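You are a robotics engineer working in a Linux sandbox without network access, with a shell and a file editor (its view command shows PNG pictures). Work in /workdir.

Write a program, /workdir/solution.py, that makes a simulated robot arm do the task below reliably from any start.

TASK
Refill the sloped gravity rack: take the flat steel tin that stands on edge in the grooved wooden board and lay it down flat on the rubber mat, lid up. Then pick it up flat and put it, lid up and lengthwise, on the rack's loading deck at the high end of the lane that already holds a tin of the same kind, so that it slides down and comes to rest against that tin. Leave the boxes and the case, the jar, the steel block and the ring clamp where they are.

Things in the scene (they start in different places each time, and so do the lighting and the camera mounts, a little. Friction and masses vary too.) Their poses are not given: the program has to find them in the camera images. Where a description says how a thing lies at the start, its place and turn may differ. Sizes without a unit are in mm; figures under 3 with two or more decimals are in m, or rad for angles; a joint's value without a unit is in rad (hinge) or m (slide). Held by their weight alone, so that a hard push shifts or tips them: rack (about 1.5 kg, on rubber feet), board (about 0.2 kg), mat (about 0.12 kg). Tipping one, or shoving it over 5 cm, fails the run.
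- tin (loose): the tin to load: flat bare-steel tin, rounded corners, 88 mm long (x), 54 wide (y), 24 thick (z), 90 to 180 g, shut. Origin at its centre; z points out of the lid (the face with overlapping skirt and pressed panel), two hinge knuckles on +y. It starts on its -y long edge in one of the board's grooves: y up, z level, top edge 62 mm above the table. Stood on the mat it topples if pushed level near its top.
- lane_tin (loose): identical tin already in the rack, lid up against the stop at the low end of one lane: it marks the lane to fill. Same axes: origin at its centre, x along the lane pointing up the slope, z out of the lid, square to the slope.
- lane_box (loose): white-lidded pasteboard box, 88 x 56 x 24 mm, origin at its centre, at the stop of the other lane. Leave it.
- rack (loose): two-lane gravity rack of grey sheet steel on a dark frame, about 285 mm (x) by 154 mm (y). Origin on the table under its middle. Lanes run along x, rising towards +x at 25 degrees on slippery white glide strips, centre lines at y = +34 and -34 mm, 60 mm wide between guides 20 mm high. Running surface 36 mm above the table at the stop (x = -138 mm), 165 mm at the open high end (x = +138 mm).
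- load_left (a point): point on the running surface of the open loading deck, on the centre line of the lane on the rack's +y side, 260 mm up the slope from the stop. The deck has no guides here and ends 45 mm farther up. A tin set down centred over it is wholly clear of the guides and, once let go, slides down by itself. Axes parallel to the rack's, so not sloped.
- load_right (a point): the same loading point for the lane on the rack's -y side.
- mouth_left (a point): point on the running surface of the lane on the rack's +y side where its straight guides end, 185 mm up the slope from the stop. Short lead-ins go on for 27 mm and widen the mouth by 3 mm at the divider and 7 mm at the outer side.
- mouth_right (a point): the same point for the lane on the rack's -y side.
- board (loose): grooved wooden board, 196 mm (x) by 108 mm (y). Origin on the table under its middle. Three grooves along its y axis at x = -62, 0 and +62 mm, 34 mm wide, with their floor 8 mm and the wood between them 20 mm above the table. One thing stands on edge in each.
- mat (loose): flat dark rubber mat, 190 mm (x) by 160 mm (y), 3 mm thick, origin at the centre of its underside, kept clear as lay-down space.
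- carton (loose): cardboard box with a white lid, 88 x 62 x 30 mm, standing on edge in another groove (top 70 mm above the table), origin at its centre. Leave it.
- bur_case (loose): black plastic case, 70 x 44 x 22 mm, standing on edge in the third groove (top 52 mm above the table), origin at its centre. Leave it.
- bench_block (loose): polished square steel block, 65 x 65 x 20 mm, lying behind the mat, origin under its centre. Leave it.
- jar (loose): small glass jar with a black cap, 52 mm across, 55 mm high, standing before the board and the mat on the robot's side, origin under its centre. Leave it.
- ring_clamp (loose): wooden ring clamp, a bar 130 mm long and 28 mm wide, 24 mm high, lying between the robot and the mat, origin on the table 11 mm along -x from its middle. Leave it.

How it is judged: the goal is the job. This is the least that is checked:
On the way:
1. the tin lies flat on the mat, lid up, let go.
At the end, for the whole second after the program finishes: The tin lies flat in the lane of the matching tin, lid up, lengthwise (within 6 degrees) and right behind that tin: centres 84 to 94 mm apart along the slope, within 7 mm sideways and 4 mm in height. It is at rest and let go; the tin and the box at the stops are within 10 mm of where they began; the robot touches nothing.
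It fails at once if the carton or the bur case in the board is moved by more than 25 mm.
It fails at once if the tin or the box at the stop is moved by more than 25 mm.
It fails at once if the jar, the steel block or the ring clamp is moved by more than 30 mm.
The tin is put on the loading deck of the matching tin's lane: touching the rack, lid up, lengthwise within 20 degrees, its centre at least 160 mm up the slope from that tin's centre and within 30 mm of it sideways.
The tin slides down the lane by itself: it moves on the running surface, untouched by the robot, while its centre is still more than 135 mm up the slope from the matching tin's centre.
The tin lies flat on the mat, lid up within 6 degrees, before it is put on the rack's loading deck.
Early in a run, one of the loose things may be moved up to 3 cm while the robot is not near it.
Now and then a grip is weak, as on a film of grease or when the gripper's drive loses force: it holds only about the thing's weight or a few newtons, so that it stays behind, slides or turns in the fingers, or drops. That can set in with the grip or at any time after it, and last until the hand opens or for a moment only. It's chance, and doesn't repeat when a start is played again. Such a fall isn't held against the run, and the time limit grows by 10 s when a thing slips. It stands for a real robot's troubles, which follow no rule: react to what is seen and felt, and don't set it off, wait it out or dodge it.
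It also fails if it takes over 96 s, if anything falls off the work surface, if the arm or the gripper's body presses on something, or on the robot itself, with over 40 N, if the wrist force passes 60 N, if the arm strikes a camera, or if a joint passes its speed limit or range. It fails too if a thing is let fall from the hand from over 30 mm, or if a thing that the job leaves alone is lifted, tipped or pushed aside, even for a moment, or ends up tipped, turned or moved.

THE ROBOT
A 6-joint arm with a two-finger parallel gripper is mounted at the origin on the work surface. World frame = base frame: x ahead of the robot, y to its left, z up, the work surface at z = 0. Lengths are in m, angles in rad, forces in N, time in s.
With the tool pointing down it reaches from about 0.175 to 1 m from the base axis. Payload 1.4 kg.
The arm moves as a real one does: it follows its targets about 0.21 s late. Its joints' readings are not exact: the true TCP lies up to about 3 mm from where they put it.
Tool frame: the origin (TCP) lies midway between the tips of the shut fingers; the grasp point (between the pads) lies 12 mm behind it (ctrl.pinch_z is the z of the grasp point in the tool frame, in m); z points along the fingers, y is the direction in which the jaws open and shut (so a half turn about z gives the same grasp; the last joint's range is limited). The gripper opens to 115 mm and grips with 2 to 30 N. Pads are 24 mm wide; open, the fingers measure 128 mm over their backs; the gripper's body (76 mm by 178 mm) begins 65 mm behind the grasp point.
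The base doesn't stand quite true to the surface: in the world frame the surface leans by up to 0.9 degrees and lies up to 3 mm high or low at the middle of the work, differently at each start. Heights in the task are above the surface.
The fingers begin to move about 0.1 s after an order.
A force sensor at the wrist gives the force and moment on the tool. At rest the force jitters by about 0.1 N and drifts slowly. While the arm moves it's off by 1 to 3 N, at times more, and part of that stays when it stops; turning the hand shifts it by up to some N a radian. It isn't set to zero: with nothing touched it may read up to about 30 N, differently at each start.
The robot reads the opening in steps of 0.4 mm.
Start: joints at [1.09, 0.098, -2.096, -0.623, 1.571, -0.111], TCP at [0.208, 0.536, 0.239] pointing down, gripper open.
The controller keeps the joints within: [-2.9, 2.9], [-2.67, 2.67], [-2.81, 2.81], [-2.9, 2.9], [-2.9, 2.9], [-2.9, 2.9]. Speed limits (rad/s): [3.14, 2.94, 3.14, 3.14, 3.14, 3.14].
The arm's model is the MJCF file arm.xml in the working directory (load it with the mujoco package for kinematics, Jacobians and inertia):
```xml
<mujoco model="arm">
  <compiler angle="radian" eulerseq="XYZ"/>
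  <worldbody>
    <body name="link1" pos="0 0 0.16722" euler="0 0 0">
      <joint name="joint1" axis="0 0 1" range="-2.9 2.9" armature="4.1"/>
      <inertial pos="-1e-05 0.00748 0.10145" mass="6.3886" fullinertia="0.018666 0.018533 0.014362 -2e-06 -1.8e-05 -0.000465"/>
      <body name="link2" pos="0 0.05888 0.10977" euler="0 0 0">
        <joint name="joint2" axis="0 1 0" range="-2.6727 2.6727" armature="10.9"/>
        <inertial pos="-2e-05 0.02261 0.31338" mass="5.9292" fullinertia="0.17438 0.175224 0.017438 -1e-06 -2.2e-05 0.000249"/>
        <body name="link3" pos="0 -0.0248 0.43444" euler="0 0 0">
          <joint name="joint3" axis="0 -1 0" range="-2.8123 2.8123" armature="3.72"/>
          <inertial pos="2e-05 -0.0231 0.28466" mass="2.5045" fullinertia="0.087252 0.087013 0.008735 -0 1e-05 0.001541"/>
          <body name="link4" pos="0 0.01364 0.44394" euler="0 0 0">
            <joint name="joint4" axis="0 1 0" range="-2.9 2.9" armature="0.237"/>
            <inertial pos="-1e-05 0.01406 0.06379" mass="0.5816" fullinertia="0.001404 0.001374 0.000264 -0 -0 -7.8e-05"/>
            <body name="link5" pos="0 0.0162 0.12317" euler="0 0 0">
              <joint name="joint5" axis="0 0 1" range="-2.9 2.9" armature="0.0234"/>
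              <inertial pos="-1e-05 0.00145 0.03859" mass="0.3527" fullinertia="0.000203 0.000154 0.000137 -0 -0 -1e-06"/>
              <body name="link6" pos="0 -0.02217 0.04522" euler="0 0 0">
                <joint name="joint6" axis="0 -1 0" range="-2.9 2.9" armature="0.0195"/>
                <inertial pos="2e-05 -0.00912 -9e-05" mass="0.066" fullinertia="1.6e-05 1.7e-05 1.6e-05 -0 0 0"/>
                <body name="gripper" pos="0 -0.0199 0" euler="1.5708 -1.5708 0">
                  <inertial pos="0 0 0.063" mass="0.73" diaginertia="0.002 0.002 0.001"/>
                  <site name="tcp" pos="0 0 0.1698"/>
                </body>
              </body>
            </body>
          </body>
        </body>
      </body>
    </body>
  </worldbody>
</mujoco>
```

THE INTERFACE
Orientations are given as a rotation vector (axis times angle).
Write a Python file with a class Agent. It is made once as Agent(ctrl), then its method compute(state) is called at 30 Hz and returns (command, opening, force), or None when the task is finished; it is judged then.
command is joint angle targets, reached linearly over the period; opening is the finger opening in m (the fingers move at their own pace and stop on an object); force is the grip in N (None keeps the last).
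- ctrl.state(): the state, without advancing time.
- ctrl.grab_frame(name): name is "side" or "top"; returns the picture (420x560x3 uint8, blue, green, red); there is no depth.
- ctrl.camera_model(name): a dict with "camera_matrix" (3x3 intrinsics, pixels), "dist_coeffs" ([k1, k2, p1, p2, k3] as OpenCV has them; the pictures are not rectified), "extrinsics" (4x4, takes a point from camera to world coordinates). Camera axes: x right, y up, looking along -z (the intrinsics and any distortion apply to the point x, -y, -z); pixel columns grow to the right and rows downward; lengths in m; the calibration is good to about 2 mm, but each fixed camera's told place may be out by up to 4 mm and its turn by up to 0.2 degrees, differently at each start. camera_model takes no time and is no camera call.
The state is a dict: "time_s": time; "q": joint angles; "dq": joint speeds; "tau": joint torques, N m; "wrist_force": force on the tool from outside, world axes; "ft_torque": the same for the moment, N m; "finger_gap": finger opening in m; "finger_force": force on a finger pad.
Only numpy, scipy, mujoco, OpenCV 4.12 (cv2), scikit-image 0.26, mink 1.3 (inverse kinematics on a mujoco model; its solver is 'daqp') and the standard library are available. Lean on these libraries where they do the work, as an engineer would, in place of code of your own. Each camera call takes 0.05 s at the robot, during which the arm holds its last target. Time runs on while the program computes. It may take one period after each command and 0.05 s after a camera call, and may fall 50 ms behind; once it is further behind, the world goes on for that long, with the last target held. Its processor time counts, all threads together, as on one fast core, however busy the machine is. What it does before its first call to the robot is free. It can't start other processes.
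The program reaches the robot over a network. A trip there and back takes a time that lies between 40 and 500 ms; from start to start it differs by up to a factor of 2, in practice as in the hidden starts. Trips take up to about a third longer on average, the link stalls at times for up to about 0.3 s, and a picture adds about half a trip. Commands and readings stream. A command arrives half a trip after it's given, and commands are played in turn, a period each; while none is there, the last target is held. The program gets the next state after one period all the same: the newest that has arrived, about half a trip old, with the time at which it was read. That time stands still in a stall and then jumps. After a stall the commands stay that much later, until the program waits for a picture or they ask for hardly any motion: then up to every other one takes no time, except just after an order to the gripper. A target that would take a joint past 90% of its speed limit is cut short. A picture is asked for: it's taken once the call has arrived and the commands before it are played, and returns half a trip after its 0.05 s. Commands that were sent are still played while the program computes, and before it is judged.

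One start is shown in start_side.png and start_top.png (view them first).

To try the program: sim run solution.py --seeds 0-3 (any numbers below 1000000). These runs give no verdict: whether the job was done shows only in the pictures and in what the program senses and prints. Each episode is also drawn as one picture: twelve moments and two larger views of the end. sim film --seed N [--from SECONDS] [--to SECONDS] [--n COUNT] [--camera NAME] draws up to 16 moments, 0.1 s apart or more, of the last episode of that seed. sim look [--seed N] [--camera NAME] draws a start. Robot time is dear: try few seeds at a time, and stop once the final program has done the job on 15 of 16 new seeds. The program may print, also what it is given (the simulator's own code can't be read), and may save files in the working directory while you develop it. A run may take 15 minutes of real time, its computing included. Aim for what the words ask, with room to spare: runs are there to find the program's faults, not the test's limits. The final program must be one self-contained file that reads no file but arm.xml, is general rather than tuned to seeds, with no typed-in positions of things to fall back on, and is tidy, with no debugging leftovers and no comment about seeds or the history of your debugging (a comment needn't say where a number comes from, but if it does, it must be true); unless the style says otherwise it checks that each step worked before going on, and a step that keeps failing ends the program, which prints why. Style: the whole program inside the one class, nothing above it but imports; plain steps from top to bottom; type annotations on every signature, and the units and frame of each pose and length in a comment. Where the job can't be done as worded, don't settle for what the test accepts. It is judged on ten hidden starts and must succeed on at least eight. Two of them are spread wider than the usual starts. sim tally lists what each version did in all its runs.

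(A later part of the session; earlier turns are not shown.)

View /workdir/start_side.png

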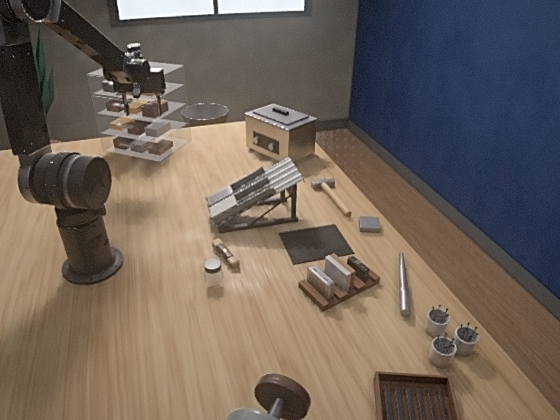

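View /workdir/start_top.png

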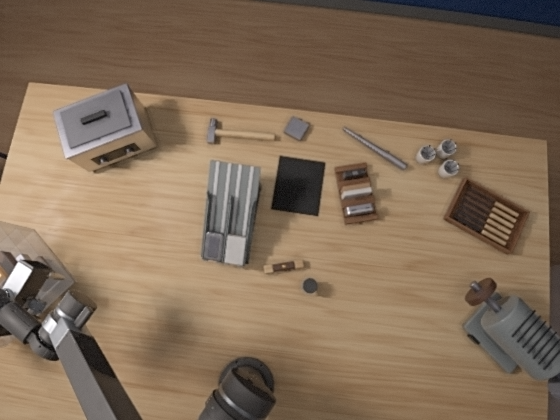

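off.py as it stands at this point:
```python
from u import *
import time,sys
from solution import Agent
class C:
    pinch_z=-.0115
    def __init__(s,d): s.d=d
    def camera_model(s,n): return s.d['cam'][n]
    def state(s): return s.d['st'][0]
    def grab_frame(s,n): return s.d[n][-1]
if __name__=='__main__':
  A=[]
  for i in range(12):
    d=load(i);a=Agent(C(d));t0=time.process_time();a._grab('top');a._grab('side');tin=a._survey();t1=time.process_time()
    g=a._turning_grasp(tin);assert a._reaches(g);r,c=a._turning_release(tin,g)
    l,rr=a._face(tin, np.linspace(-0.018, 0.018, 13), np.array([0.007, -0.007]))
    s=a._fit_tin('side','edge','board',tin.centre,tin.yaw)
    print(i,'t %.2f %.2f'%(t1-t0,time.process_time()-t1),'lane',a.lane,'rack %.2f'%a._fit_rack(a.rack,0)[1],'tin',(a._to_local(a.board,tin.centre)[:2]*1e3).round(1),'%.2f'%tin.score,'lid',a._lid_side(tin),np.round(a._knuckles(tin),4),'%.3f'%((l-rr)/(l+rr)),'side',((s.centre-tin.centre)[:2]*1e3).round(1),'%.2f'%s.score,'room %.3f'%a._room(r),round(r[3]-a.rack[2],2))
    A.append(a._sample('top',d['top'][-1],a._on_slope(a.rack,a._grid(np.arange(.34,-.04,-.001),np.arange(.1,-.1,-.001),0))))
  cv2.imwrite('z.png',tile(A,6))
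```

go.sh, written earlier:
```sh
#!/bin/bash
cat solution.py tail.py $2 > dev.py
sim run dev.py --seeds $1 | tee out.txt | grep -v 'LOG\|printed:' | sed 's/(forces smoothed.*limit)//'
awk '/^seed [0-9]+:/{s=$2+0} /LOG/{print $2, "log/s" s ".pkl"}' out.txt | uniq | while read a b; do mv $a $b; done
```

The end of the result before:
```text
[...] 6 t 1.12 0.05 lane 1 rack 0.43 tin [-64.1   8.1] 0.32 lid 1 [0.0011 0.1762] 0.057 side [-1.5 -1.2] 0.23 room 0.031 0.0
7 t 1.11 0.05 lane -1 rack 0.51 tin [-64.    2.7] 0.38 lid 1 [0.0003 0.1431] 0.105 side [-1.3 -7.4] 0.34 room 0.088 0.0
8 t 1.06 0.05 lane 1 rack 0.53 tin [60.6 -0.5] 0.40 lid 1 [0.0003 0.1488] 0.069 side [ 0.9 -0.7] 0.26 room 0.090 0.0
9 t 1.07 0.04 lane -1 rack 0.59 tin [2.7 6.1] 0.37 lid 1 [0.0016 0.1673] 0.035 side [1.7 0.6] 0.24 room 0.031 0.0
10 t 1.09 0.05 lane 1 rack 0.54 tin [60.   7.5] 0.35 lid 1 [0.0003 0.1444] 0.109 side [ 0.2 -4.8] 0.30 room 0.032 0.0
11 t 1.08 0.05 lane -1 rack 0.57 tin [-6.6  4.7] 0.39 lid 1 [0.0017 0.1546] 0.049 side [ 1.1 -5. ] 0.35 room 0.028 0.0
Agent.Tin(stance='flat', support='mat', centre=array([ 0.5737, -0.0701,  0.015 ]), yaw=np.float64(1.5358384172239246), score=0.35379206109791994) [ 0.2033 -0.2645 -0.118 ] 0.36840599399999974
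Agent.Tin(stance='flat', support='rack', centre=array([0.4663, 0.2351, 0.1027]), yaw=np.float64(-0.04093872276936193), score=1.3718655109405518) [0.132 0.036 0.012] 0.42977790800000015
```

```bash
cd /workdir; cat > e.py <<'E'
from off import *
A=[]
for s in sys.argv[1:]:
    L=pickle.load(open(f'log/s{s}.pkl','rb'))
    T=[f for n,i,f in L['fr'] if n=='top']
    for f in (T[0],T[-2],T[-1]):
        im=cv2.resize(f[115:335,110:430],None,fx=1.04,fy=1.04,interpolation=cv2.INTER_CUBIC) if len(sys.argv)>9 else cv2.resize(f[115:335,110:430],None,fx=2,fy=2,interpolation=cv2.INTER_CUBIC)
        cv2.putText(im,s,(5,20),0,.7,(255,0,0),2);A.append(im)
cv2.imwrite('z.png',tile(A,6 if len(sys.argv)>9 else 3))
E
time ./go.sh 6-9; python e.py 6 7 8 9
```

View /workdir/z.png

```text
seed 6: ran (38.49 s, 1.43 s of it while the program computed)
  peaks : {'wrist_N': 37.23, 'joint_speed': 0.64}
    2.9 s: turn the tin lid up onto the mat
       touch True depth 9.1 of 26 peak 5.7 gap 87.8 ff 17.9
       tin flat mat [ 2.9 -0.4 -0. ] yaw 90.3 score 0.44 cal [-0.3 -2.4] rim 1.119
    19.3 s: load the tin into its lane
       touch True depth 5.4 of 20 peak 13.4 gap 83.9 ff 7.7
       touch True depth 6.8 of 26 peak 5.7 gap 54.1 ff 15.9
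       tin flat rack [134.  28.  12.] yaw 0.0 score 1.38 cal [0. 0.] rim 0.954
    Done: the tin rests behind the matching tin.
seed 7: ran (37.0 s, 1.39 s of it while the program computed)
  peaks : {'wrist_N': 20.23, 'joint_speed': 0.54}
    2.9 s: turn the tin lid up onto the mat
       touch True depth 5.5 of 26 peak 6.8 gap 88.2 ff 16.0
       tin flat mat [-2.   0.4 -0. ] yaw 89.6 score 0.44 cal [-0.6 -2.9] rim 1.218
    18.5 s: load the tin into its lane
       touch True depth 6.9 of 20 peak 7.3 gap 83.9 ff 4.1
       touch True depth 6.4 of 26 peak 5.7 gap 54.1 ff 16.0
       tin flat rack [132. -30.  12.] yaw 0.0 score 1.66 cal [0. 0.] rim 1.000
    Done: the tin rests behind the matching tin.
seed 8: ran (40.0 s, 1.15 s of it while the program computed)
  peaks : {'wrist_N': 37.6, 'joint_speed': 0.66}
    2.9 s: turn the tin lid up onto the mat
       touch True depth 7.8 of 26 peak 7.7 gap 87.8 ff 16.0
       tin flat mat [-0.  0. -0.] yaw 90.1 score 0.46 cal [0.8 3.3] rim 1.164
    19.0 s: load the tin into its lane
       touch True depth 8.9 of 20 peak 16.7 gap 84.3 ff 9.4
       touch True depth 11.7 of 26 peak 8.4 gap 54.1 ff 16.0
       tin flat rack [132.  28.  12.] yaw 0.0 score 1.32 cal [0. 0.] rim 0.980
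    Done: the tin rests behind the matching tin.
seed 9: ran (60.07 s, 1.45 s of it while the program computed)
  peaks : {'wrist_N': 18.74, 'joint_speed': 0.64}
    3.0 s: turn the tin lid up onto the mat
    The tin slipped out of the fingers.
       tin edge board [  0.2   8.2 -59.4] yaw 115.2 score 0.38 cal [0. 0.] rim 0.594
    11.5 s: turn the tin lid up onto the mat
       touch True depth 12.6 of 26 peak 12.8 gap 87.8 ff 17.5
       tin flat mat [ 1.4  0.1 -0. ] yaw 90.1 score 0.40 cal [ 0.1 -3.4] rim 1.003
    24.8 s: turn the tin lid up onto the mat
    The tin slipped out of the fingers.
       tin flat mat [-11.   -0.1 -40.4] yaw 89.4 score 0.40 cal [0. 0.] rim 1.005
    32.0 s: turn the tin lid up onto the mat
       touch True depth 10.0 of 26 peak 8.9 gap 88.2 ff 16.0
       tin edge mat [-0.1  0.2 -0. ] yaw -149.9 score 0.41 cal [-0.6 -0.4] rim 0.304
    45.1 s: turn the tin lid up onto the mat
       touch True depth 10.1 of 26 peak 12.3 gap 88.2 ff 15.9
       tin flat mat [-0.1 -0.  -0. ] yaw 90.5 score 0.40 cal [-0.   0.5] rim 1.004
    Gave up: five tries to turn the tin lid up onto the mat failed.
seed 6 drawn, picture: /workdir/pics/film_17_6.png
seed 7 drawn, picture: /workdir/pics/film_17_7.png
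seed 8 drawn, picture: /workdir/pics/film_17_8.png
seed 9 drawn, picture: /workdir/pics/film_17_9.png
4 run

real	1m26.448s
user	0m0.044s
sys	0m0.019s
```

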